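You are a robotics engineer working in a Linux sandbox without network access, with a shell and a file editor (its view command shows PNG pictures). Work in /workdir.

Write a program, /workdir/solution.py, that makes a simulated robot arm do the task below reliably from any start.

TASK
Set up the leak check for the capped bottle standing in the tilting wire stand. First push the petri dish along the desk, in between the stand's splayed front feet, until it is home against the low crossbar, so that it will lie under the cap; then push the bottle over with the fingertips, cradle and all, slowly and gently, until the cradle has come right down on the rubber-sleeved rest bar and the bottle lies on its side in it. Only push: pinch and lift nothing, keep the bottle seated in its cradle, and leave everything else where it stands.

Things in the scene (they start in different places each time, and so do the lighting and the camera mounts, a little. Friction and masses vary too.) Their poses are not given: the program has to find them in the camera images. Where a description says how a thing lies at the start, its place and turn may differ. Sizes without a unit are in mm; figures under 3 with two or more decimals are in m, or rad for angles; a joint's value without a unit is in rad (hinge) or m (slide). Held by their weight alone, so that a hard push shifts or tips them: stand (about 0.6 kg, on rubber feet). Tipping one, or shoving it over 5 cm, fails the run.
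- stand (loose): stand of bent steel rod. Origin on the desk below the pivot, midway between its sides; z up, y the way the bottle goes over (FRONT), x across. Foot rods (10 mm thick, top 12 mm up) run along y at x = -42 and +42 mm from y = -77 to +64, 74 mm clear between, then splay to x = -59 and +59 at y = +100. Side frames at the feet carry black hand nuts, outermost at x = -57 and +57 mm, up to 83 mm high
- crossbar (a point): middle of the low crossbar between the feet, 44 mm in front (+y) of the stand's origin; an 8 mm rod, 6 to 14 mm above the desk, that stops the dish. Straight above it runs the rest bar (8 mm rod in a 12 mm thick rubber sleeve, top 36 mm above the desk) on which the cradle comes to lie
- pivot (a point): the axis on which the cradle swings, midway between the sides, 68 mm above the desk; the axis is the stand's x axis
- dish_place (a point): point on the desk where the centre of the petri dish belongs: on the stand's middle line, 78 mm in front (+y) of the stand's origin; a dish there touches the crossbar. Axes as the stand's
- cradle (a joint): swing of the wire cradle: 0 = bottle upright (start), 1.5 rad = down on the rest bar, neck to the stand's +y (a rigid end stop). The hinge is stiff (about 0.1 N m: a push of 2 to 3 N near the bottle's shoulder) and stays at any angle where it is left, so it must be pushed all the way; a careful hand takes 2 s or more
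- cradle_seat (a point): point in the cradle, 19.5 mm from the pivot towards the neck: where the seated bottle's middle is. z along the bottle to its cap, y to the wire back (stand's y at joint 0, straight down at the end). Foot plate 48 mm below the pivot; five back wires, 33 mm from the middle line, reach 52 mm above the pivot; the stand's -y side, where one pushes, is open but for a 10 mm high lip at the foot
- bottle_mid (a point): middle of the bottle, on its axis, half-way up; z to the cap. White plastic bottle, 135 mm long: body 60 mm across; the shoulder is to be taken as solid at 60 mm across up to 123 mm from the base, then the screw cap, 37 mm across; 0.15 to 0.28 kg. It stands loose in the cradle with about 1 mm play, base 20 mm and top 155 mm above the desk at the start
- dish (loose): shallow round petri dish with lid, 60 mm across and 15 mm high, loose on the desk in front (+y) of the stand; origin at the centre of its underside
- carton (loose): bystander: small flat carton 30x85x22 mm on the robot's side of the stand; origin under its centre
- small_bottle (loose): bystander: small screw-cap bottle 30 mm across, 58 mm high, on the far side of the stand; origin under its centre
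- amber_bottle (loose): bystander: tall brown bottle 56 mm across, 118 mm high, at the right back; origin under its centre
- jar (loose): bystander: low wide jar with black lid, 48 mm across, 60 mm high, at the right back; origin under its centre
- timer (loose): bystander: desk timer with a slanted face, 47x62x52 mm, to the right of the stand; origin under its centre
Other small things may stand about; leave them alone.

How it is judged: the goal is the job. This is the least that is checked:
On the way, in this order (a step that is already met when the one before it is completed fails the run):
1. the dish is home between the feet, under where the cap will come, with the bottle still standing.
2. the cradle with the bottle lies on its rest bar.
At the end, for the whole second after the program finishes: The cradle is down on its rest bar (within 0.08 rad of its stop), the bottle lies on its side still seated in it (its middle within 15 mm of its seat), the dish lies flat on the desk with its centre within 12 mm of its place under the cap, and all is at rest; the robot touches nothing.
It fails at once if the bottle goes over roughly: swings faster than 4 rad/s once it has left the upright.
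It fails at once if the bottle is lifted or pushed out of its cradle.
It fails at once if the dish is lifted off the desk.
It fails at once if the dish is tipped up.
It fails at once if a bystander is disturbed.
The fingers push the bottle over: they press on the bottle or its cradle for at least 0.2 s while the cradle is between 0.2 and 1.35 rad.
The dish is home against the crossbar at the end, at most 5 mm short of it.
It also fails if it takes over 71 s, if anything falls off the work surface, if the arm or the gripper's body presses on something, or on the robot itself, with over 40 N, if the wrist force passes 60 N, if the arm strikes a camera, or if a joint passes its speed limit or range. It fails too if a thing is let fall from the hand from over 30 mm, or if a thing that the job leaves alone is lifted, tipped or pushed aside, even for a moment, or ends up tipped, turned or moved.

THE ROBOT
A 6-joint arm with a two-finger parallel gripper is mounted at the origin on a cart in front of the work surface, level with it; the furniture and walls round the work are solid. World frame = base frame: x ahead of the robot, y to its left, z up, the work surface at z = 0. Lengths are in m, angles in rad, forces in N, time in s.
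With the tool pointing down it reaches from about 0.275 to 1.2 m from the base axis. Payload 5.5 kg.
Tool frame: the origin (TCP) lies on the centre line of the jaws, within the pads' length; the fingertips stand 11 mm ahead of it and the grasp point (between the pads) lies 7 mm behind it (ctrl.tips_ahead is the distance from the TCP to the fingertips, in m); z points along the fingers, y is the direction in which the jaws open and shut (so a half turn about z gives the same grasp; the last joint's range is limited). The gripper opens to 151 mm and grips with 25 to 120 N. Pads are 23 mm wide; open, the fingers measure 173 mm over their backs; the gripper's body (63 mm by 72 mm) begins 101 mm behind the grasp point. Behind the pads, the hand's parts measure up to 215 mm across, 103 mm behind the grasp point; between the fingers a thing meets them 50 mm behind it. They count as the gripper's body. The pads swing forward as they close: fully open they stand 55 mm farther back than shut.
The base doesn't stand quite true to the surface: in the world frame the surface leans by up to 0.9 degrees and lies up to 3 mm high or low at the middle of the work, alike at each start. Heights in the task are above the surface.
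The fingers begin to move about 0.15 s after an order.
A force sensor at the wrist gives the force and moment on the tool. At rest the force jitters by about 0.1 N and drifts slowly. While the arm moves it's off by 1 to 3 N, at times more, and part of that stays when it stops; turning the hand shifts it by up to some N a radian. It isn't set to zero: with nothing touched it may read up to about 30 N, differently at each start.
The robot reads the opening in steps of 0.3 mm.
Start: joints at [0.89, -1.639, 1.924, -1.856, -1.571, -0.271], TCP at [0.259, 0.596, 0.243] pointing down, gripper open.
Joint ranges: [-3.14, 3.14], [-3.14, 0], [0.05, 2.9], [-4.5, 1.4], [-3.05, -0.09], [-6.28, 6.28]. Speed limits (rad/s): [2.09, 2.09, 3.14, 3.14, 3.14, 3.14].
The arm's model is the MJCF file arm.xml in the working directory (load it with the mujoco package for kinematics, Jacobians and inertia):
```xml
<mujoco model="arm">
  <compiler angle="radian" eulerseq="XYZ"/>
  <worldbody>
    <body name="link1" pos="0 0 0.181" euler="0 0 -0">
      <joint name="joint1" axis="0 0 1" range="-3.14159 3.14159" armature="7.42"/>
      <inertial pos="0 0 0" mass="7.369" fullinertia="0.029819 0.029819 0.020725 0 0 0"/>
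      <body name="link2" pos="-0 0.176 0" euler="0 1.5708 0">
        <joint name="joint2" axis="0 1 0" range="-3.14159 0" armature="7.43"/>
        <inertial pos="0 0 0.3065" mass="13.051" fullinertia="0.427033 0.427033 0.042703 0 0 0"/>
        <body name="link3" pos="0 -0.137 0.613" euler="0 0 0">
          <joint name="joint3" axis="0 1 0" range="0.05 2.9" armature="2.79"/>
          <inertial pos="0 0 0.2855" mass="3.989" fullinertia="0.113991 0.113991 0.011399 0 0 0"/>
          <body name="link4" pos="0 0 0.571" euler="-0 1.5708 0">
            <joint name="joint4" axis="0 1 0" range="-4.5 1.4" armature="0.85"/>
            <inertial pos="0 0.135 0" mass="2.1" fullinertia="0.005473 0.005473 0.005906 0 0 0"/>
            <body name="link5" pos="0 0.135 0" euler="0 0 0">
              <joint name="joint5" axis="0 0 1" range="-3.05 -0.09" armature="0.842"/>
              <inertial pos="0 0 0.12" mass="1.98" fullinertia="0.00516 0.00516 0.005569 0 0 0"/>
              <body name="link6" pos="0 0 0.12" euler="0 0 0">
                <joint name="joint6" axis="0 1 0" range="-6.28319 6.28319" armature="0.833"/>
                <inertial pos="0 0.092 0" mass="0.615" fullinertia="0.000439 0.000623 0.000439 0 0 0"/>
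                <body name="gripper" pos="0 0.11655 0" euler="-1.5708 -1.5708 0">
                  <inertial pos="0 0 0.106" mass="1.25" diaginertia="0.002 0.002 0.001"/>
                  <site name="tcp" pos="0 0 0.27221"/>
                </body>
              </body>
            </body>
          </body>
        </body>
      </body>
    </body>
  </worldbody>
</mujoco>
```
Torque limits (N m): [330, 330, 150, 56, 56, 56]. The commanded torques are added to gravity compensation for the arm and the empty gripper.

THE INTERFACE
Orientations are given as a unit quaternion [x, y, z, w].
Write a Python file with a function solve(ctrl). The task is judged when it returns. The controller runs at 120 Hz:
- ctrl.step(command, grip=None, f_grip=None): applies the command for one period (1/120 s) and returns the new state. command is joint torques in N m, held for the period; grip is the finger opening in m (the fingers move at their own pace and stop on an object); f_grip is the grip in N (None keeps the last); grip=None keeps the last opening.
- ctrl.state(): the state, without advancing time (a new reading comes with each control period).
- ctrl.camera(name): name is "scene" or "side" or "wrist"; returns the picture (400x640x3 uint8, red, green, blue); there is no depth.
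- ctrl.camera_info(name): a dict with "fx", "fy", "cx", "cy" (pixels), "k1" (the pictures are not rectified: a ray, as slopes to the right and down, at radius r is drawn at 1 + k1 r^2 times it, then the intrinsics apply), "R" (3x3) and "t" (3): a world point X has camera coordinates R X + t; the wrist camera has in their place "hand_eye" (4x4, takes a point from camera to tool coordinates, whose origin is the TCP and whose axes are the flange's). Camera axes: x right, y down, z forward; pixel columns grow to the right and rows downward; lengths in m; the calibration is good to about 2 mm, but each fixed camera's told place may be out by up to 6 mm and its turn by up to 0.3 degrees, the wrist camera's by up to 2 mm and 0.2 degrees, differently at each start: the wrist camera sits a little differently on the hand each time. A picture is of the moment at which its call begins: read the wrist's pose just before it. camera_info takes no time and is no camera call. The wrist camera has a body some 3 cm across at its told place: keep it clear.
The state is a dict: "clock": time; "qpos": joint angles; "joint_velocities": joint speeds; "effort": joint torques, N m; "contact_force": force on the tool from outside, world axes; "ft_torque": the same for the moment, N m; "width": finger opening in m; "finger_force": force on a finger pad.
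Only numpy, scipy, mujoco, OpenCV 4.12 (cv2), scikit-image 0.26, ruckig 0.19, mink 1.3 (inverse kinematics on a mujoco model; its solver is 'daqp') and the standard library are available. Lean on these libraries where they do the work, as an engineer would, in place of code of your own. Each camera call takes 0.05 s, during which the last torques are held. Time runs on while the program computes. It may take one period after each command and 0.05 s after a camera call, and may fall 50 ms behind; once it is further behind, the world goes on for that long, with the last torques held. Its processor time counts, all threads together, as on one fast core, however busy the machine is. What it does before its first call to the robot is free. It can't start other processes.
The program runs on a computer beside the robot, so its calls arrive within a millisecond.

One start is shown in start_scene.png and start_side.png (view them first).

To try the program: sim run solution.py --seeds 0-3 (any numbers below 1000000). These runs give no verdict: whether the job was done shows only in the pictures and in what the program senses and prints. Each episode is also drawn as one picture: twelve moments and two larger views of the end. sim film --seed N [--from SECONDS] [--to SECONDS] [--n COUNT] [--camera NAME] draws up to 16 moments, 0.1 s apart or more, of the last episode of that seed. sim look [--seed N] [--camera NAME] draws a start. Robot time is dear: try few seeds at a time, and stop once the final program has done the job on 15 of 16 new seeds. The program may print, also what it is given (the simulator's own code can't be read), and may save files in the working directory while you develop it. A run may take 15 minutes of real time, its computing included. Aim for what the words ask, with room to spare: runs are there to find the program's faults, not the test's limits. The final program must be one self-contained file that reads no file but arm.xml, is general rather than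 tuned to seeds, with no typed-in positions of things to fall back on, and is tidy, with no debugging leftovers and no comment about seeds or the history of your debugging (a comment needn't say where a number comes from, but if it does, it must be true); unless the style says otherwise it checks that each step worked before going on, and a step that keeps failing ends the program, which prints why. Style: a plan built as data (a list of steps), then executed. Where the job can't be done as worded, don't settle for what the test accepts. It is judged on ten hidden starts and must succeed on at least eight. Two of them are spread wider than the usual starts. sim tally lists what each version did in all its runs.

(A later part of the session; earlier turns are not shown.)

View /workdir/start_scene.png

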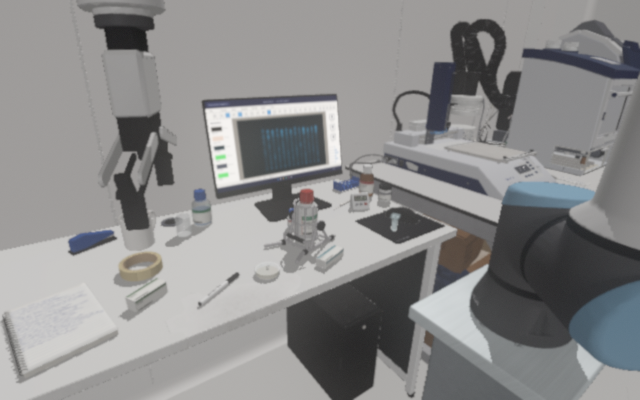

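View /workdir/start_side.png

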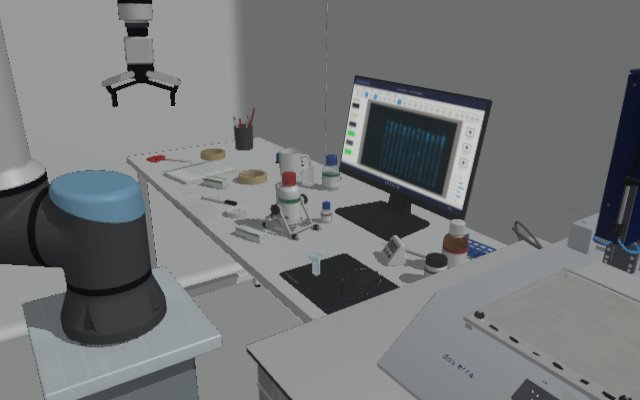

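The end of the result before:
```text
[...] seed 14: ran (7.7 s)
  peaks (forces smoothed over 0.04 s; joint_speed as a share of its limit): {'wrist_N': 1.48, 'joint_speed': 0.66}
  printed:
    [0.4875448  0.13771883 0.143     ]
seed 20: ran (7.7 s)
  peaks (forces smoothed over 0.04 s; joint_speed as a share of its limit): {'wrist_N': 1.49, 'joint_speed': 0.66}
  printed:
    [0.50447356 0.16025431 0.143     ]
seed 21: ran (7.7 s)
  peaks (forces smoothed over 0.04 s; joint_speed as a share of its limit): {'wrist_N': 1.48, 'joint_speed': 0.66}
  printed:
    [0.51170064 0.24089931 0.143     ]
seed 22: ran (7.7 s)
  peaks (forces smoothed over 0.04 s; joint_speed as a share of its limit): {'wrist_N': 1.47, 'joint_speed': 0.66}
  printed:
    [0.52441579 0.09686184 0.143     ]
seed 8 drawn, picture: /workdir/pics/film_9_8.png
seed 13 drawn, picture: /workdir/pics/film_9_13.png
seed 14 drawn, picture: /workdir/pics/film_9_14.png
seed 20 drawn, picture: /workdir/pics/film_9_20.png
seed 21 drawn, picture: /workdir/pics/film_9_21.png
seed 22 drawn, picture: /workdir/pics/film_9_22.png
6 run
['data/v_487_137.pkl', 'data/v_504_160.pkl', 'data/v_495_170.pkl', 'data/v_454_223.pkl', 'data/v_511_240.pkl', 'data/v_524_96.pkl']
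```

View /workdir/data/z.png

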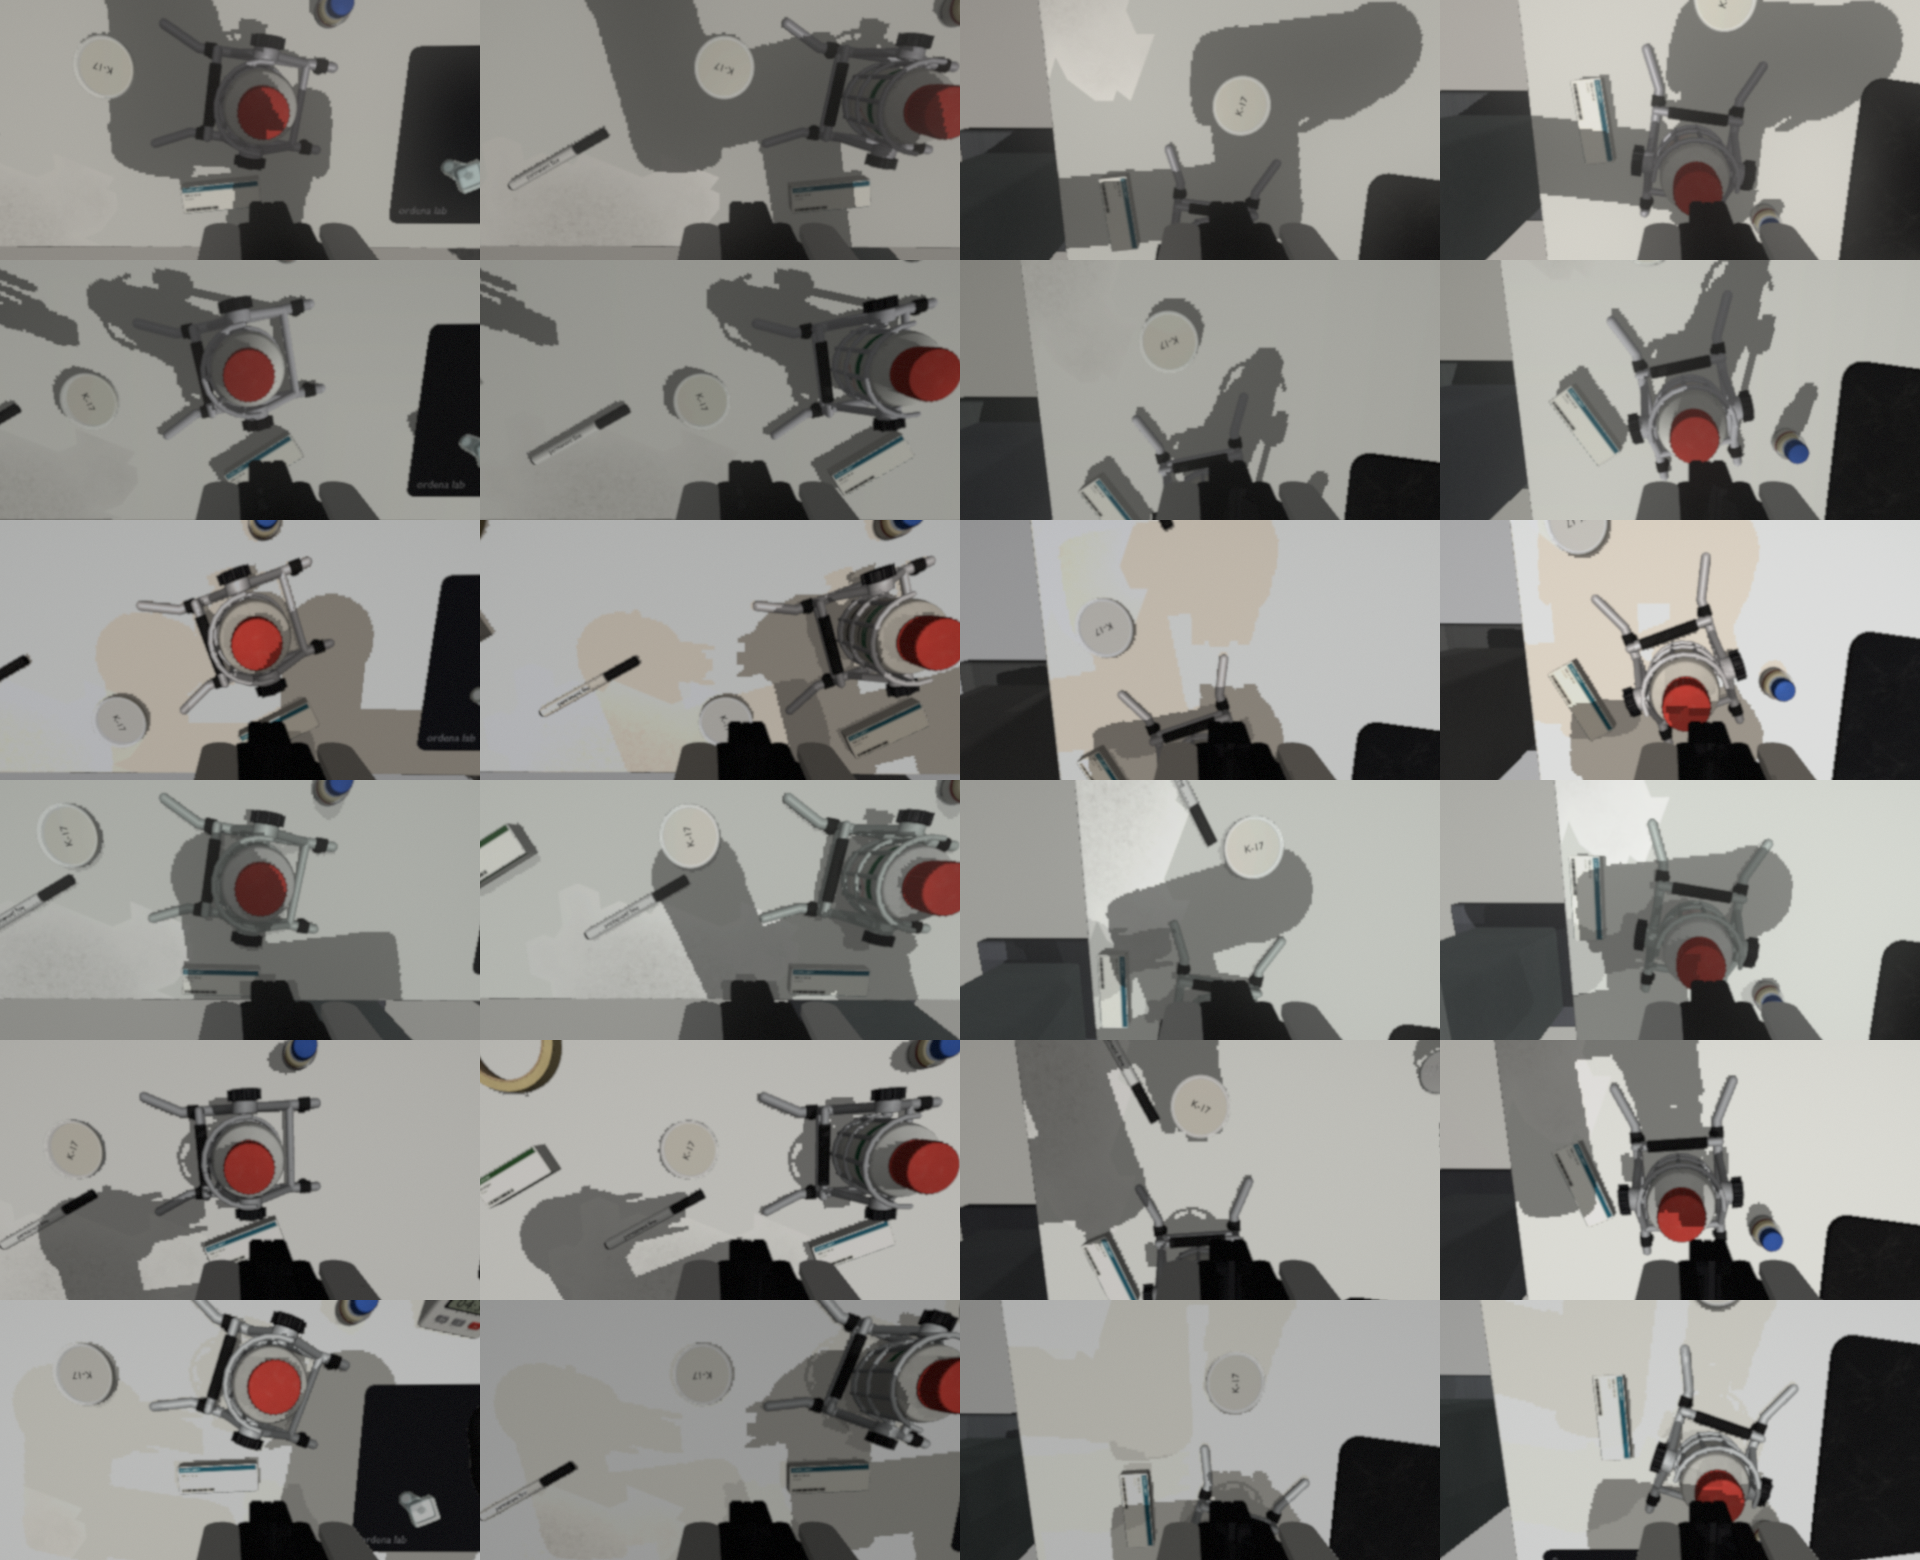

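```bash
cd /workdir; cat > dev/g.py <<'E'
import cv2,numpy as np,glob,pickle,os
from scipy.optimize import least_squares
np.set_printoptions(precision=1,suppress=True,linewidth=170)
def proj(v,X):
    c=X@v['R'].T+v['t'];s=c[...,:2]/c[...,2:];s=s*(1+v['k1']*(s**2).sum(-1,keepdims=True));return s*[v['fx'],v['fy']]+[v['cx'],v['cy']]
def ortho(v,o,yaw,z,xs,ys):
    X,Y=np.meshgrid(xs,ys);c,s=np.cos(yaw),np.sin(yaw)
    P=np.stack([o[0]+c*X-s*Y,o[1]+s*X+c*Y,0*X+z],-1);uv=proj(v,P).astype(np.float32)
    return cv2.remap(v['img'],uv[...,0],uv[...,1],cv2.INTER_CUBIC)
if __name__=='__main__':
  V=pickle.load(open('data/v_511_240.pkl','rb'))[0]
  def tri(obs): 
    r=least_squares(lambda X:np.concatenate([proj(V[k],X)-uv for k,uv in obs]),[.5,.2,0]);return r.x*1e3,r.fun
  print(tri([(2,(324,54)),(3,(489,53))]),tri([(2,(331,173)),(3,(485,174))]))
  n1,n2=tri([(2,(324,54)),(3,(489,53))])[0],tri([(2,(331,173)),(3,(485,174))])[0]
  o=(n1+n2)/2e3;yaw=np.arctan2(*(n1-n2)[1::-1]);print(o*1e3,yaw*57.3)
  xs=np.arange(-80,80,.25)*1e-3;ys=np.arange(110,-90,-.25)*1e-3
  rows=[]
  for k in (2,5):
    r=[]
    for z in (.007,.030,.068):
      im=ortho(V[k],o,yaw,z,xs,ys)[...,::-1].copy()
      for g in range(0,800,40): im[g,::4]=(0,255,255) if g!=440 else (0,0,255)
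      for g in range(0,640,40): im[::4,g]=(0,255,255) if g!=320 else (0,0,255)
      r.append(im)
    rows.append(np.hstack(r))
  cv2.imwrite('data/z.png',np.vstack(rows))
E
python dev/g.py
```

View /workdir/data/z.png

```text
(array([550.6, 253. ,  72.6]), array([ 0. , -0.2,  0. ,  0.2])) (array([448. , 246.1,  81.9]), array([-0. ,  0.5, -0. , -0.5]))
[499.3 249.6  77.3] 3.8240073582880947
```

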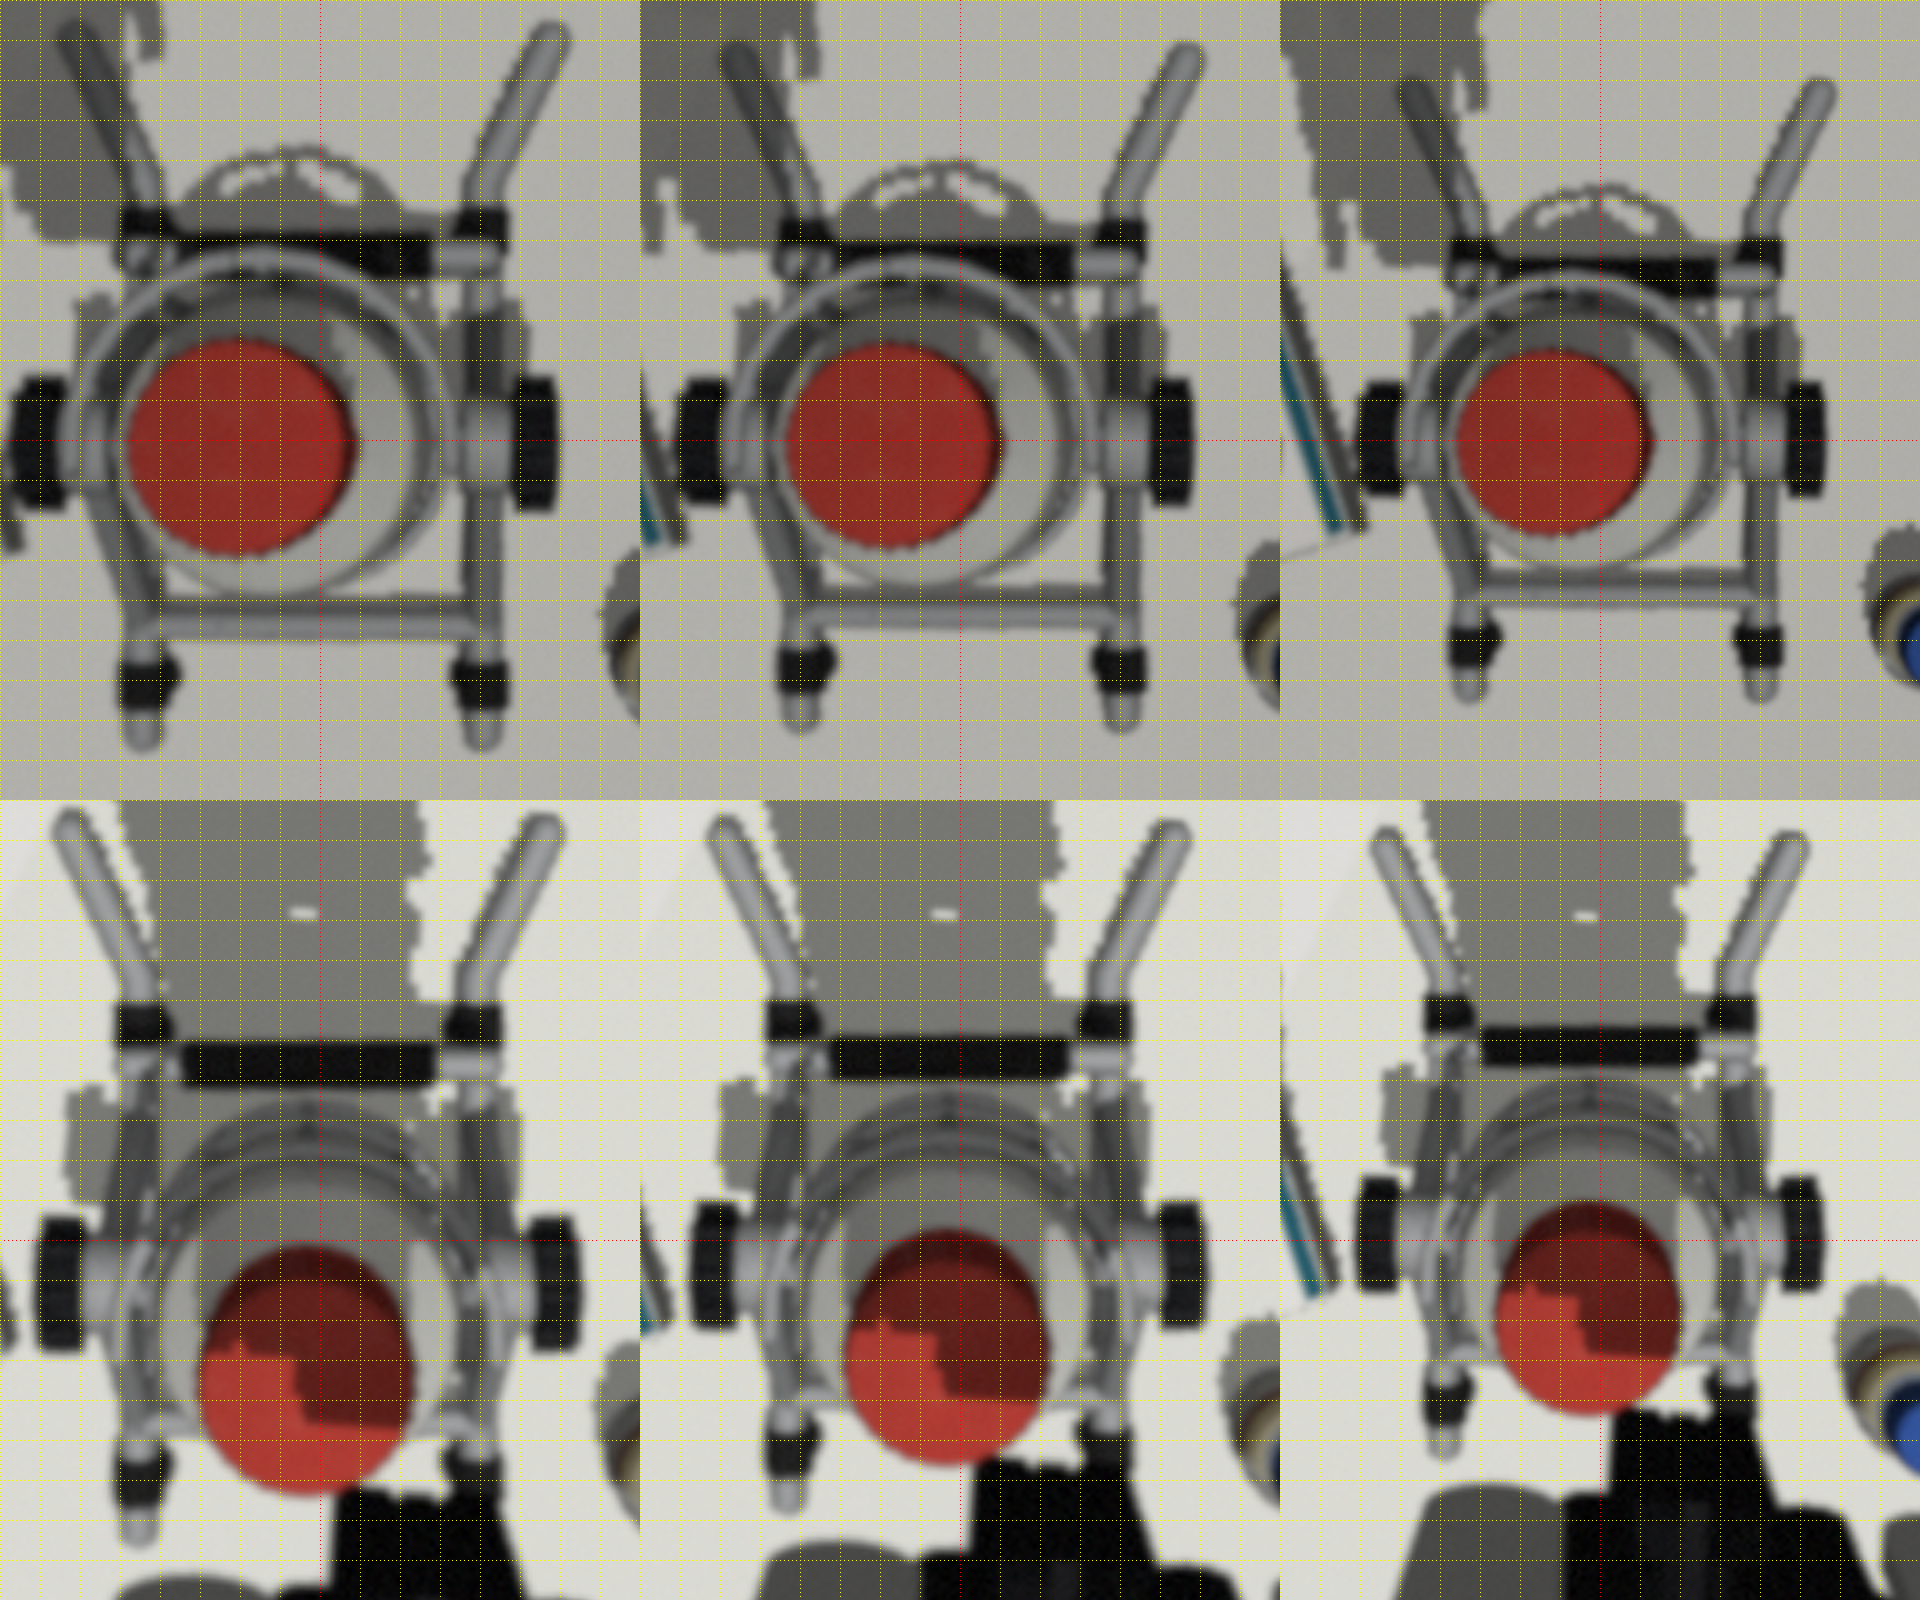

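```bash
cd /workdir; cat > solution.py <<'E'
"""Leak-check set-up: push the petri dish home, then push the bottle over in its cradle.

The fingers stay shut throughout and serve as a flat pusher. The fixed cameras find the red
cap; the wrist camera then measures the stand, the dish and the bottle's swing. The desk, the
crossbar and the rest bar are found by touch. The job is the list PLAN at the end of the file.
"""
from collections import deque, namedtuple
from dataclasses import dataclass

import cv2
import mujoco
import numpy as np
from scipy import ndimage
from scipy.optimize import least_squares
from scipy.spatial.transform import Rotation

DT = 1 / 120
TIME_LIMIT = 71.0
X, Y, Z = np.eye(3)

# The things, in the stand's frame. A Rod is a cylinder.
Rod = namedtuple("Rod", "centre axis half_length radius")
PIVOT = 0.068 * Z
END_STOP = 1.5
BOTTLE_RADIUS = 0.030
CAP_REACH, CAP_HALF_LENGTH, CAP_RADIUS = 0.074, 0.013, 0.0185
DISH_PLACE = 0.078 * Y
DISH_RADIUS, DISH_HEIGHT = 0.030, 0.015
NUTS = [Rod(np.array([x, 0.0, 0.068]), X, 0.005, 0.0145) for x in (-0.052, 0.052)]
REST_BAR = Rod(np.array([0.0, 0.044, 0.030]), X, 0.030, 0.006)
FRONT_FEET = [Rod(np.array([x, 0.053, 0.007]), Y, 0.0055, 0.007) for x in (-0.042, 0.042)]
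BLACK_PARTS = NUTS + [REST_BAR] + FRONT_FEET
TOES = [np.linspace([0.042 * s, 0.064], [0.059 * s, 0.100], 12) for s in (-1, 1)]

# The hand, and how it is used.
PAD_HALF_WIDTH = 0.0115
CAMERA_HEIGHT = 0.44        # keeps the fingertips some 60 mm above the cap
TRAVEL_HEIGHT = 0.21
PUSH_HEIGHT = 0.0045        # fingertips above the desk while they push the dish
LANDING_GAP = 0.007         # between the fingers and the dish as they come down
PIXEL = 0.001               # of the top-down maps


class Fault(Exception):
    """A step did not do what it should."""


def require(condition, reason):
    if not condition:
        raise Fault(reason)


def unit(v):
    return v / np.linalg.norm(v)


def turn(axis, angle):
    return Rotation.from_rotvec(axis * angle).as_matrix()


def hand_turn(camera_side, lean=0.0):
    """Hand down with its camera towards camera_side; lean swings the fingertips that way."""
    x = unit(camera_side * [1, 1, 0])
    return np.column_stack([x, np.cross(x, Z), -Z]) @ turn(Y, lean)


def ease(u):
    return u ** 3 * (10 - 15 * u + 6 * u * u)


def cruise(length, speed, ramp=0.25):
    """Distances, one per period, at a steady speed with a soft start and stop."""
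    count = max(1, int(np.ceil(length / speed / DT)))
    rate = np.convolve(np.ones(count), np.hanning(round(ramp / DT)))
    return length * np.cumsum(rate) / rate.sum()


@dataclass
class Frame:
    """The stand's frame in the world."""
    origin: np.ndarray
    yaw: float

    @property
    def axes(self):
        return turn(Z, self.yaw)

    def world(self, points):
        return self.origin + np.asarray(points) @ self.axes.T

    def local(self, points):
        return (points - self.origin) @ self.axes


# ---------------------------------------------------------------------------------- vision

class View:
    """A picture with its camera's pose. Rows from free_rows on may be hidden by the hand."""

    def __init__(self, image, info, R, t):
        self.image, self.R, self.t, self.k1 = image, R, t, info["k1"]
        self.focal = np.array([info["fx"], info["fy"]])
        self.middle = np.array([info["cx"], info["cy"]])
        self.place = -R.T @ t
        self.free_rows = image.shape[0]
        self.grey = image.astype(np.float32).mean(axis=2)

    def project(self, points):
        c = points @ self.R.T + self.t
        s = c[..., :2] / c[..., 2:]
        return s * (1 + self.k1 * (s * s).sum(-1, keepdims=True)) * self.focal + self.middle

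    def on_level(self, pixel, height):
        """The point at the given height that is drawn at the pixel."""
        drawn = slope = (pixel - self.middle) / self.focal
        for _ in range(6):
            slope = drawn / (1 + self.k1 * slope @ slope)
        ray = self.R.T @ np.r_[slope, 1]
        return self.place + ray * (height - self.place[2]) / ray[2]

    def shows(self, pixels):
        return ((pixels >= 1) & (pixels < [self.image.shape[1] - 2, self.free_rows])).all(-1)

    def sample(self, points):
        """Colours at a grid of world points, and which of them are in sight."""
        pixels = self.project(points).astype(np.float32)
        colours = cv2.remap(self.image.astype(np.float32), pixels, None, cv2.INTER_LINEAR,
                            borderMode=cv2.BORDER_REPLICATE)
        return colours, self.shows(pixels)

    def outline(self, stand, rod):
        """The convex outline of a rod in the picture."""
        a = np.linspace(0, 2 * np.pi, 24, endpoint=False)[:, None]
        u = unit(np.cross(rod.axis, X + Y + Z))
        ring = rod.centre + rod.radius * (np.cos(a) * u + np.sin(a) * np.cross(rod.axis, u))
        ends = np.vstack([ring - rod.half_length * rod.axis, ring + rod.half_length * rod.axis])
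        return cv2.convexHull(self.project(stand.world(ends)).astype(np.float32))[:, 0]

    def red_blobs(self):
        """Centre and area of each red patch."""
        r, g, b = cv2.split(self.image[:self.free_rows].astype(np.float32))
        red = (r > 1.45 * np.maximum(g, b)) & (r - g > 14) & (g - b < 0.3 * (r - g))
        red = cv2.morphologyEx(red.astype(np.uint8), cv2.MORPH_OPEN, np.ones((3, 3)))
        _, _, stats, centres = cv2.connectedComponentsWithStats(red)
        return list(zip(centres[1:], stats[1:, cv2.CC_STAT_AREA]))


def centroid(shape):
    m = cv2.moments(shape)
    return np.array([m["m10"], m["m01"]]) / m["m00"]


def top_map(stand, low, high, height):
    """World points of a level grid (rows along the stand's y) between two corners."""
    x, y = np.meshgrid(*(np.arange(a, b, PIXEL) for a, b in zip(low, high)))
    return stand.world(np.dstack([x, y, np.full_like(x, height)]))


def upright_caps(view):
    """Places of the red patches that are of the right size to be the upright bottle's cap."""
    caps = []
    for pixel, area in view.red_blobs():
        point = view.on_level(pixel, PIVOT[2] + CAP_REACH)
        depth = (view.R @ point + view.t)[2]
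        size = area * depth ** 2 / view.focal.prod() / (np.pi * CAP_RADIUS ** 2)
        if depth > 0 and 0.5 < size < 2.0:
            caps.append(point)
    return caps


def cap_from_afar(views):
    """The cap on which the two fixed cameras agree."""
    pairs = [(a, b) for a in upright_caps(views[0]) for b in upright_caps(views[1])]
    require(pairs, "the fixed cameras do not both see a red cap")
    a, b = min(pairs, key=lambda pair: np.linalg.norm(pair[0] - pair[1]))
    require(np.linalg.norm(a - b) < 0.08, "the fixed cameras disagree about the red cap")
    return (a + b) / 2


def rough_stand(view, cap):
    """The turn about the cap that lays the stand's black parts on the darkest pixels."""
    shade = np.log(cv2.blur(view.grey, (3, 3)) + 10)
    spots = [nut.centre + d * Y for nut in NUTS for d in (-0.008, 0.0, 0.008)]
    spots += [REST_BAR.centre + d * X + 0.003 * Y for d in (-0.024, -0.012, 0.0, 0.012, 0.024)]
    spots += [foot.centre for foot in FRONT_FEET]
    yaws = np.radians(np.arange(-180, 180, 2))
    turned = np.array(spots) @ Rotation.from_rotvec(np.outer(-yaws, Z)).as_matrix()
    shifts = np.mgrid[-0.004:0.0041:0.002, -0.004:0.0041:0.002, 0:1].reshape(3, -1).T
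    origins = cap * [1, 1, 0] + shifts
    pixels = view.project(origins[:, None, None] + turned)
    cost = ndimage.map_coordinates(shade, [pixels[..., 1], pixels[..., 0]], order=1,
                                   mode="nearest").mean(-1)
    i, j = np.unravel_index(cost.argmin(), cost.shape)
    return Frame(origins[i], yaws[j])


def black_part_offset(view, stand, rod):
    """How far, in pixels, a black part is drawn from where the frame puts it, or None."""
    outline = view.outline(stand, rod)
    if not view.shows(outline).all():
        return None
    corner = np.maximum(outline.min(0).astype(int) - 8, 0)
    end = outline.max(0).astype(int) + 9
    grey = view.grey[corner[1]:end[1], corner[0]:end[0]]
    inside = cv2.fillConvexPoly(np.zeros(grey.shape, np.uint8),
                                np.rint(outline - corner).astype(np.int32), 1)
    near = cv2.dilate(inside, np.ones((7, 7))) > 0
    black = np.percentile(grey[inside > 0], 25)
    around = np.percentile(grey[near & (inside == 0)], 50)
    if black > 0.75 * around:
        return None
    dark = (near & (grey < black + 0.4 * (around - black))).astype(np.uint8)
    dark = cv2.morphologyEx(dark, cv2.MORPH_OPEN, np.ones((3, 3)))
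    if not 0.5 < dark.sum() / cv2.contourArea(outline) < 1.5:
        return None
    return centroid(dark) + corner - centroid(outline)


def fit_stand(view, stand):
    """Refine the stand's place and turn on its black parts."""
    height = stand.origin[2]
    for _ in range(4):
        offsets = [(rod.centre, black_part_offset(view, stand, rod)) for rod in BLACK_PARTS]
        found = [(centre, offset) for centre, offset in offsets if offset is not None]
        require(len(found) >= 4, "too few of the stand's black parts are seen")
        centres, offsets = map(np.array, zip(*found))
        seen = view.project(stand.world(centres)) + offsets

        def misfit(p):
            return (view.project(Frame(np.r_[p[:2], height], p[2]).world(centres)) - seen).ravel()

        fit = least_squares(misfit, np.r_[stand.origin[:2], stand.yaw], loss="soft_l1")
        stand = Frame(np.r_[fit.x[:2], height], fit.x[2])
    require(np.sqrt(np.mean(fit.fun ** 2)) < 2.0, "the stand's shape does not fit the picture")
    return stand


def gradients(colours):
    shade = np.log(colours + 10)
    return [cv2.Sobel(shade, cv2.CV_32F, *order, scale=1 / 8) for order in ((1, 0), (0, 1))]


def fit_dish(views, stand, low, high):
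    """The dish's centre between two corners, as a world point on the desk.

    Each edge votes by its direction for a circle of the lid's size. Faint edges count nearly
    as much as strong ones, because the dish is almost the colour of the desk.
    """
    reach = round(DISH_RADIUS / PIXEL) + 4
    dy, dx = np.mgrid[-reach:reach + 1, -reach:reach + 1]
    ring = np.exp(-0.5 * ((np.hypot(dx, dy) - DISH_RADIUS / PIXEL + 0.5) / 1.0) ** 2)
    ring = ring / ring.sum() * np.exp(2j * np.arctan2(dy, dx))
    grid = top_map(stand, np.subtract(low, reach * PIXEL), np.add(high, reach * PIXEL), DISH_HEIGHT)
    votes = 0
    for view in views:
        colours, in_sight = view.sample(grid)
        gx, gy = gradients(colours)
        weight = in_sight / ((gx * gx + gy * gy).sum(-1) + 3 * 0.008 ** 2)
        votes += cv2.filter2D((gx * gx - gy * gy).sum(-1) * weight, -1, ring.real)
        votes += cv2.filter2D((2 * gx * gy).sum(-1) * weight, -1, ring.imag)
    votes, grid = (a[reach:-reach, reach:-reach] for a in (votes / len(views), grid))
    peak = np.unravel_index(votes.argmax(), votes.shape)
    require(votes[peak] > 0.25, "the dish is not seen")
    close = np.linalg.norm(grid - grid[peak], axis=-1) < 3 * PIXEL
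    weight = np.maximum(votes[close] - 0.8 * votes[peak], 0)
    return weight @ grid[close] / weight.sum() - DISH_HEIGHT * Z


def clutter_near(views, stand, dish):
    """Points (x, y in the stand's frame) near the dish where something else lies.

    These are black patches with the outlines joined to them, such as a marker's cap and barrel.
    The arm's shadow moves between the views, so only what shows in all of them counts.
    """
    grid = top_map(stand, dish[:2] - 0.12, dish[:2] + 0.12, 0.006)
    light, edges = [], []
    for view in views:
        colours, in_sight = view.sample(grid)
        grey = colours.mean(-1)
        light.append(np.where(in_sight, grey / np.percentile(grey[in_sight], 75), np.nan))
        edges.append(np.where(in_sight, cv2.dilate(np.hypot(*gradients(grey)), None), np.nan))
    points = stand.local(grid)[..., :2]
    off_dish = np.linalg.norm(points - dish[:2], axis=-1) > DISH_RADIUS + 0.006
    off_stand = (points[..., 1] > 0.105) | (np.abs(points[..., 0]) > 0.066)
    black = (np.fmax.reduce(light) < 0.42) & off_dish & off_stand
    outlined = (np.fmin.reduce(edges) > 0.04) & off_dish & off_stand
    black = ndimage.binary_opening(black, np.ones((4, 4)))
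    return points[ndimage.binary_propagation(black, mask=black | outlined)]


def cap_rod(swing, slide=0.0):
    axis = turn(X, -swing) @ Z
    return Rod(PIVOT + (CAP_REACH + slide) * axis, axis, CAP_HALF_LENGTH, CAP_RADIUS)


def fit_bottle(views, stand):
    """The cradle's swing, and how far the bottle has slid from its seat, judged by the cap."""
    seen = []
    for view in views:
        blobs = view.red_blobs()
        require(blobs, "the cap is not seen")
        seen.append(max(blobs, key=lambda blob: blob[1])[0])

    def misfit(p):
        drawn = [centroid(view.outline(stand, cap_rod(*p))) for view in views]
        return (np.array(drawn) - seen).ravel()

    fit = least_squares(lambda p: misfit(p - 1), [1 + END_STOP / 2, 1], diff_step=1e-3,
                        x_scale=[1, CAP_REACH])
    require(np.abs(fit.fun).max() < 8, "the cap is not in line with the cradle")
    return fit.x - 1


# ---------------------------------------------------------------------------------- the arm

class Arm:
    """Torque control of the arm. Poses are those of the point between the fingertips."""

    BANDWIDTH = 30.0

    def __init__(self, ctrl):
        self.model = mujoco.MjModel.from_xml_path("arm.xml")
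        self.data = mujoco.MjData(self.model)
        self.ctrl = ctrl
        self.state = ctrl.state()
        self.q_ref = np.array(self.state["qpos"])
        self.v_ref = np.zeros(6)
        self.error_sum = np.zeros(6)
        self.forces = deque([self.state["contact_force"]], maxlen=24)

    def pose_at(self, q):
        self.data.qpos[:] = q
        mujoco.mj_kinematics(self.model, self.data)
        R = self.data.site_xmat[0].reshape(3, 3).copy()
        return self.data.site_xpos[0] + self.ctrl.tips_ahead * R[:, 2], R

    @property
    def pose(self):
        return self.pose_at(self.q_ref)

    def joints_for(self, point, R):
        """Inverse kinematics for a pose close to the present one."""
        q, J = self.q_ref, np.zeros((6, 6))
        for _ in range(2):
            p, Q = self.pose_at(q)
            mujoco.mj_comPos(self.model, self.data)
            mujoco.mj_jac(self.model, self.data, J[:3], J[3:], p, self.model.site_bodyid[0])
            q = q + np.linalg.solve(J, np.r_[point - p, cv2.Rodrigues(R @ Q.T)[0].ravel()])
        low, high = self.model.jnt_range.T
        require((q > low + 0.02).all() and (q < high - 0.02).all(), "a joint is at its limit")
        return q

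    def servo(self, q):
        """One period of computed-torque control towards the joint angles q."""
        v = (q - self.q_ref) / DT
        error = self.q_ref - self.state["qpos"]
        self.error_sum += 6 * DT * error
        w = self.BANDWIDTH
        wanted = (np.clip((v - self.v_ref) / DT, -12, 12) + w * w * (error + self.error_sum)
                  + 1.6 * w * ((v + self.v_ref) / 2 - self.state["joint_velocities"]))
        self.q_ref, self.v_ref = q, v
        self.data.qpos[:] = self.state["qpos"]
        mujoco.mj_forward(self.model, self.data)
        torque = np.zeros(6)
        mujoco.mj_mulM(self.model, self.data, torque, wanted)
        self.state = self.ctrl.step(torque, grip=0.0, f_grip=40)
        self.forces.append(self.state["contact_force"])

    def hold(self, seconds):
        for _ in range(round(seconds / DT)):
            self.servo(self.q_ref)

    def force(self, periods=4):
        return np.mean(list(self.forces)[-periods:], axis=0)

    def resting_force(self):
        self.hold(0.2)
        return self.force(18)

    def move(self, point, R=None):
        """A straight, free move."""
        p0, R0 = self.pose
        spin = np.zeros(3) if R is None else Rotation.from_matrix(R @ R0.T).as_rotvec()
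        way, angle = np.linalg.norm(point - p0), np.linalg.norm(spin)
        seconds = max(way / 0.2, np.sqrt(way / 0.14), angle / 0.8, np.sqrt(angle / 0.6), 0.1)
        for u in ease(np.linspace(0, 1, round(seconds / DT) + 1)[1:]):
            self.servo(self.joints_for(p0 + u * (point - p0), turn(spin, u) @ R0))

    def rise(self):
        point = self.pose[0]
        if point[2] < TRAVEL_HEIGHT - 0.01:
            self.move(np.r_[point[:2], TRAVEL_HEIGHT])

    def travel(self, point, R):
        """Up, across at a safe height, and down."""
        self.rise()
        self.move(np.r_[point[:2], max(point[2], TRAVEL_HEIGHT)], R)
        if point[2] < TRAVEL_HEIGHT:
            self.move(point)

    def follow(self, poses, limit):
        """Follow poses until the force against the motion has grown by limit. True if it has."""
        rest = self.resting_force()
        last = self.pose[0]
        trail = deque([last], maxlen=12)
        for point, R in poses:
            self.servo(self.joints_for(point, R))
            trail.append(point)
            way = point - trail[0]
            if (rest - self.force()) @ way > limit * np.linalg.norm(way) + 1e-9:
                self.hold(0.05)
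                return True
        return False

    def slide(self, way, speed, limit):
        """A straight move that stops on meeting a force. True if it met one."""
        p0, R = self.pose
        poses = ((p0 + d * unit(way), R) for d in cruise(np.linalg.norm(way), speed))
        return self.follow(poses, limit)

    def fixed_view(self, name):
        info = self.ctrl.camera_info(name)
        view = View(self.ctrl.camera(name), info, np.array(info["R"]), np.array(info["t"]))
        self.state = self.ctrl.state()
        return view

    def wrist_view(self, place, R):
        """Carry the wrist camera to a place and take a picture."""
        info = self.ctrl.camera_info("wrist")
        hand_eye = np.array(info["hand_eye"])
        mount = hand_eye[:3, 3] - self.ctrl.tips_ahead * Z
        self.travel(place - R @ mount, R)
        self.hold(0.1)
        # Gravity compensation alone keeps the arm still while the picture is taken and read.
        tips, R = self.pose_at(self.ctrl.step(np.zeros(6))["qpos"])
        to_camera = (R @ hand_eye[:3, :3]).T
        view = View(self.ctrl.camera("wrist"), info, to_camera, -to_camera @ (tips + R @ mount))
        view.free_rows = int(view.project(tips + R @ (PAD_HALF_WIDTH * X))[1]) - 5
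        self.state = self.ctrl.state()
        return view


# ---------------------------------------------------------------------------------- the job

class Job:
    """What is known of the scene, and the actions and checks of which the plan is made."""

    def __init__(self, ctrl):
        self.arm = Arm(ctrl)
        self.stand = None
        self.stand_view = None
        self.dish_in_world = None
        self.clutter = np.zeros((0, 2))
        self.desk_touched = False
        self.met_stop = False
        self.swing = 0.0

    @property
    def dish(self):
        return self.stand.local(self.dish_in_world) * [1, 1, 0]

    def look_from(self, x, y, lean=0.0):
        return self.arm.wrist_view(self.stand.world([x, y, CAMERA_HEIGHT]),
                                   hand_turn(self.stand.axes @ Y, lean))

    def measure_stand(self):
        self.stand_view = self.look_from(0.0, 0.058)
        self.stand = fit_stand(self.stand_view, self.stand)

    def measure_dish(self, near):
        """Find the dish near a point of the stand's frame, and what lies around it."""
        views = [self.look_from(near[0], near[1] + dy) for dy in (0.0, 0.05)]
        self.dish_in_world = fit_dish(views, self.stand, near[:2] - 0.03, near[:2] + 0.03)
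        self.clutter = clutter_near(views, self.stand, self.dish)

    # Finding things

    def find_stand(self):
        cap = cap_from_afar([self.arm.fixed_view(name) for name in ("scene", "side")])
        view = self.arm.wrist_view(np.r_[cap[:2], CAMERA_HEIGHT], hand_turn(np.cross(Z, cap)))
        caps = [point for point in upright_caps(view) if np.linalg.norm(point - cap) < 0.06]
        require(caps, "the wrist camera does not see the cap")
        self.stand = rough_stand(view, caps[0])
        self.measure_stand()

    def check_bottle_upright(self):
        top = self.stand.world(cap_rod(0.0).centre)
        require(any(np.linalg.norm(cap - top) < 0.008 for cap in upright_caps(self.stand_view)),
                "the bottle is not upright in the stand")

    def find_dish(self):
        for y in (0.18, 0.27):
            view = self.look_from(0.0, y)
            try:
                found = fit_dish([view], self.stand, (-0.13, y - 0.11), (0.13, y + 0.045))
                return self.measure_dish(self.stand.local(found))
            except Fault:
                continue
        raise Fault("the dish is not seen in front of the stand")

    def check_dish_in_front(self):
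        require(self.dish[1] > DISH_PLACE[1] - 0.005, "the dish is not in front of the stand")

    # Pushing the dish

    def landing_spot(self, direction):
        return self.dish - (DISH_RADIUS + LANDING_GAP + PAD_HALF_WIDTH) * direction

    def free_direction(self, wanted):
        """The push direction nearest the wanted one that leaves the fingers room to come down."""
        in_the_way = np.vstack([self.clutter] + TOES)
        for degrees in sorted(range(-60, 61, 5), key=abs):
            direction = turn(Z, np.radians(degrees)) @ wanted
            axes = np.column_stack([direction, np.cross(Z, direction)])[:2]
            offsets = (in_the_way - self.landing_spot(direction)[:2]) @ axes
            if np.abs(offsets).max(axis=1).min() > PAD_HALF_WIDTH + 0.005:
                return direction
        raise Fault("there is no room for the fingers behind the dish")

    def land_behind_dish(self, direction):
        """Touch the desk behind the dish, and stand just above it."""
        arm = self.arm
        above, unsure = (0.008, 0.004) if self.desk_touched else (0.018, 0.008)
        arm.travel(self.stand.world(self.landing_spot(direction) + 0.03 * Z),
                   hand_turn(self.stand.axes @ -direction))
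        met = arm.slide(-(0.03 - above) * Z, 0.03, 4.0)
        met = met or arm.slide(-(above + unsure) * Z, 0.012, 2.5)
        require(met, "the fingers do not find the desk")
        height = arm.pose_at(arm.state["qpos"])[0][2]
        require(height < self.stand.origin[2] + unsure, "the fingers came down on something")
        self.stand.origin[2], self.desk_touched = height, True
        arm.move(np.r_[arm.pose[0][:2], height + PUSH_HEIGHT])

    def leave_dish(self, direction, expected):
        self.arm.move(self.arm.pose[0] - 0.005 * self.stand.axes @ direction)
        self.measure_dish(expected)

    def line_up_dish(self):
        """Push the dish onto the middle line, far enough out to pass the toes on its way."""
        way = (0.108 + 0.4 * abs(self.dish[0])) * Y - self.dish
        direction = self.free_direction(unit(way))
        length = np.linalg.norm(way)
        if direction @ unit(way) < np.cos(np.radians(7)):
            length = min(length * direction @ unit(way), 0.035)
        self.land_behind_dish(direction)
        self.arm.slide((length + LANDING_GAP) * self.stand.axes @ direction, 0.03, 3.5)
        self.leave_dish(direction, self.dish + length * direction)

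    def check_dish_lined_up(self):
        x, y, _ = self.dish - DISH_PLACE
        require(abs(x) < max(0.006, 0.25 * y), f"the dish is {x * 1000:.0f} mm off the middle line")

    def push_dish_home(self):
        """Push the dish in between the feet until the crossbar is felt."""
        direction = unit(DISH_PLACE - 0.006 * Y - self.dish)
        length = (DISH_PLACE - self.dish) @ direction + LANDING_GAP
        self.land_behind_dish(direction)
        along = self.stand.axes @ direction
        quick = max(length - 0.008, 0.001)
        self.met_stop = (self.arm.slide(quick * along, 0.025, 3.0)
                         or self.arm.slide((length - quick + 0.007) * along, 0.006, 1.8))
        self.leave_dish(direction, DISH_PLACE)
        self.measure_stand()

    def check_dish_home(self):
        x, y, _ = self.dish - DISH_PLACE
        require(self.met_stop, "the crossbar was not felt")
        require(abs(x) < 0.008 and abs(y) < 0.003,
                f"the dish is {x * 1000:.0f} mm beside and {y * 1000:.0f} mm short of its place")
        self.check_bottle_upright()

    # Pushing the bottle over

    def pushing_pose(self, swing, gap=0.0):
        """Where the fingertips' leading edge touches the bottle at the given swing.

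        The touch stays within the length of the cradle's wires and creeps towards the shoulder:
        slip that way helps the swing, whereas slip towards the base would work against it.
        """
        reach = 0.040 + 0.010 * swing / END_STOP
        touch = PIVOT + turn(X, -swing) @ [0.0, -BOTTLE_RADIUS - gap, reach]
        R = hand_turn(self.stand.axes @ Y, np.interp(swing, [0.0, 1.3], [0.6, -0.2]))
        return self.stand.world(touch) - PAD_HALF_WIDTH * R[:, 0], R

    def swing_to(self, start, end, speed, limit):
        """Push along the arc. Returns the swing reached and whether a force stopped it."""
        def poses():
            for self.swing in start + cruise(end - start, speed, ramp=0.5):
                yield self.pushing_pose(self.swing)
        return self.arm.follow(poses(), limit)

    def push_bottle_over(self):
        """Swing the cradle down until the rest bar is felt."""
        arm = self.arm
        start, slow = min(self.swing, 1.3) - 0.15, 1.3
        arm.travel(*self.pushing_pose(start, gap=0.015))
        arm.move(*self.pushing_pose(start))
        jammed = self.swing_to(start, slow, 0.3, 6.0)
        self.met_stop = not jammed and self.swing_to(slow, END_STOP + 0.2, 0.1, 3.5)
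        arm.move(*self.pushing_pose(self.swing, gap=0.015))
        views = [self.look_from(0.0, 0.10), self.look_from(0.0, 0.30, lean=-0.4)]
        self.swing, self.bottle_slide = fit_bottle(views, self.stand)
        self.front_view = views[1]

    def check_bottle_down(self):
        require(self.met_stop, "the rest bar was not felt")
        require(self.swing > END_STOP - 0.07, f"the cradle stands at {self.swing:.2f} rad")
        require(abs(self.bottle_slide) < 0.010, "the bottle has slid from its seat")

    def stand_clear(self):
        self.arm.rise()
        self.arm.hold(0.3)

    def check_dish_under_cap(self):
        near = DISH_PLACE[:2]
        self.dish_in_world = fit_dish([self.front_view], self.stand, near - 0.02, near + 0.02)
        require(np.linalg.norm(self.dish - DISH_PLACE) < 0.010, "the dish has left its place")


Step = namedtuple("Step", "name action check tries seconds")
PLAN = [
    Step("find the stand", Job.find_stand, Job.check_bottle_upright, 2, 5),
    Step("find the dish", Job.find_dish, Job.check_dish_in_front, 2, 4),
    Step("line the dish up", Job.line_up_dish, Job.check_dish_lined_up, 3, 11),
    Step("push the dish home", Job.push_dish_home, Job.check_dish_home, 2, 11),
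    Step("push the bottle over", Job.push_bottle_over, Job.check_bottle_down, 2, 13),
    Step("stand clear", Job.stand_clear, Job.check_dish_under_cap, 1, 1),
]


def carry_out(step, job):
    """Try a step until its check passes. Returns None if it did, or else the reason."""
    reason = "there is no time left"
    for _ in range(step.tries):
        if job.arm.state["clock"] + step.seconds > TIME_LIMIT:
            break
        try:
            step.action(job)
            step.check(job)
            return None
        except Fault as fault:
            reason = str(fault)
            print(f"{job.arm.state['clock']:.1f} s, {step.name}: {reason}")
    return reason


def solve(ctrl):
    cv2.setNumThreads(1)
    job = Job(ctrl)
    for step in PLAN:
        reason = carry_out(step, job)
        if reason:
            print(f"Stopped: could not {step.name}, because {reason}.")
            job.stand_clear()
            return
        print(f"{job.arm.state['clock']:.1f} s, {step.name}: done")
E
cat > dev/off.py <<'E'
import sys,glob,pickle,time;sys.path.insert(0,'.')
from solution import *
import solution as S
np.set_printoptions(precision=1,suppress=True,linewidth=170);cv2.setNumThreads(1)
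def mk(v):
    w=View(v['img'],v,v['R'],v['t'])
    if v['name']=='wrist': w.free_rows=196
    return w
ims=[]
for f in sorted(glob.glob('data/v_*')):
    V=[mk(v) for v in pickle.load(open(f,'rb'))[0]]
    print(f,[np.array(upright_caps(v))*1e3 for v in V[:2]])
    cap=cap_from_afar(V[:2]);k=3 if len(V)==8 else 2
    c=upright_caps(V[k]);t=time.time();st=rough_stand(V[k],c[0]);t1=time.time()
    v=V[3] if len(V)==8 else V[5]
    try: s2=fit_stand(v,st)
    except Fault as e: print(e);continue
    print(' ',cap*1e3,c[0]*1e3,st.origin*1e3,'%.1f'%np.degrees(st.yaw),s2.origin*1e3,'%.1f'%np.degrees(s2.yaw),'t %.3f %.3f'%(t1-t,time.time()-t1))
    print('  ',[black_part_offset(v,s2,r) for r in BLACK_PARTS])
    for v in V[2:5]:
        try: t=time.time();d=s2.local(fit_dish([v],s2,(-.13,.07),(.13,.225)));print('   dish',d*1e3,'%.3f'%(time.time()-t));D=d if v is not V[4] or len(V)==6 else D
        except Fault as e: print(e)
    vs=[V[2],V[5]] if len(V)==8 else V[3:5]
    P=clutter_near(vs,s2,D);g=top_map(s2,D[:2]-.12,D[:2]+.12,.006);im=vs[0].sample(g)[0].astype(np.uint8)[...,::-1].copy()
    i2=im.copy();ij=np.rint((P-D[:2]+.12)/PIXEL).astype(int);i2[ij[:,1],ij[:,0]]=(0,0,255);ims.append(np.vstack([im[:240,:240],i2[:240,:240]]))
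cv2.imwrite('data/z.png',np.hstack(ims))
E
python dev/off.py
```

View /workdir/data/z.png

```text
data/v_454_223.pkl [array([[456.6, 222.2, 142. ]]), array([[450.8, 226. , 142. ]])]
  [453.7 224.1 142. ] [453.4 225.1 142. ] [453.4 223.1   0. ] -10.0 [453.4 226.2   0. ] -9.0 t 0.005 0.015
   [array([-0.7, -0.4]), array([ 1.2, -0.2]), array([ 0.7, -0.2]), array([-0.1,  0.4]), array([-1.1,  0.6])]
   dish [ 11.7 183.1   0. ] 0.019
   dish [  9.4 187.3  -0. ] 0.020
   dish [  9.5 189.   -0. ] 0.019
data/v_481_148.pkl [array([[455.4, 168. , 142. ]]), array([[452.6, 162.2, 142. ]])]
  [454.  165.1 142. ] [459.2 171.  142. ] [459.2 169.    0. ] -12.0 [458.2 170.2   0. ] -10.7 t 0.005 0.012
   [array([-0.5, -0.7]), array([1.5, 0. ]), array([0. , 0.3]), array([0. , 0.3]), array([-0.5,  0.1])]
   dish [-16.7 188.3  -0. ] 0.018
   dish [13.  77.9  0. ] 0.018
   dish [ 7.3 71.5  0. ] 0.018
data/v_487_137.pkl [array([[488.1, 137.7, 142. ]]), array([[258.5, 537.6, 142. ],
       [477.6, 131.7, 142. ]])]
  [482.8 134.7 142. ] [484.3 137.  142. ] [484.3 137.    0. ] -8.0 [484.7 135.8   0. ] -7.6 t 0.005 0.011
   [array([-1.1, -0.4]), array([ 0.7, -0.1]), array([ 1.4, -0.6]), array([0.1, 0.9]), array([-1.4,  0.4])]
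   dish [ 10.1 155.5   0. ] 0.018
   dish [  9.7 156.1  -0. ] 0.018
   dish [  9.8 155.7  -0. ] 0.018
data/v_495_170.pkl [array([[498.2, 169.4, 142. ]]), array([[266.1, 536.4, 142. ],
       [486.5, 166.1, 142. ]])]
  [492.4 167.7 142. ] [484.7 174.6 142. ] [484.7 174.6   0. ] 18.0 [484.4 173.    0. ] 20.2 t 0.005 0.012
   [None, array([-0.5, -0.7]), array([ 0.1, -0.1]), array([ 0.3, -0. ]), array([0. , 1.1])]
   dish [-42.  166.4  -0. ] 0.018
   dish [-40.6 171.1   0. ] 0.019
   dish [-43.  172.7   0. ] 0.019
data/v_504_160.pkl [array([[508.3, 157.6, 142. ]]), array([[264. , 546.6, 142. ],
       [494.8, 160.8, 142. ]])]
  [501.6 159.2 142. ] [499.7 170.3 142. ] [499.7 170.3   0. ] 10.0 [498.8 169.2   0. ] 11.7 t 0.005 0.013
   [array([-0.4, -1.2]), array([-0. , -0.9]), array([0.5, 0. ]), array([0.7, 1. ]), array([-0.7,  1.1])]
   dish [ -2.9 168.1   0. ] 0.018
   dish [ -2.6 170.1  -0. ] 0.018
   dish [ -4.3 170.1  -0. ] 0.018
data/v_511_240.pkl [array([[514.3, 239.1, 142. ]]), array([[481.1, 229.5, 142. ]])]
  [497.7 234.3 142. ] [497.9 250.5 142. ] [495.9 250.5   0. ] 4.0 [496.4 250.8   0. ] 4.0 t 0.005 0.011
   [array([-0.2, -0.9]), array([ 0.2, -1. ]), array([-0.1, -0.1]), array([1.3, 0.9]), array([-0.9,  1.5])]
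   dish [ 14.1 172.1  -0. ] 0.018
   dish [ 17.6 177.   -0. ] 0.019
   dish [ 11.6 179.9   0. ] 0.018
data/v_524_96.pkl [array([[526.8,  95. , 142. ]]), array([[261.5, 553. , 142. ],
       [545.7, 100.7, 142. ]])]
  [536.2  97.8 142. ] [539.   88.8 142. ] [537.   88.8   0. ] -18.0 [537.8  88.3   0. ] -19.2 t 0.005 0.013
   [array([ 0.7, -0.7]), None, array([ 1.1, -0.1]), array([-0.6,  0.7]), array([-2.6,  0.1])]
   dish [-51.  169.3   0. ] 0.019
   dish [-51.  171.6   0. ] 0.018
   dish [-55.6 173.   -0. ] 0.018
```

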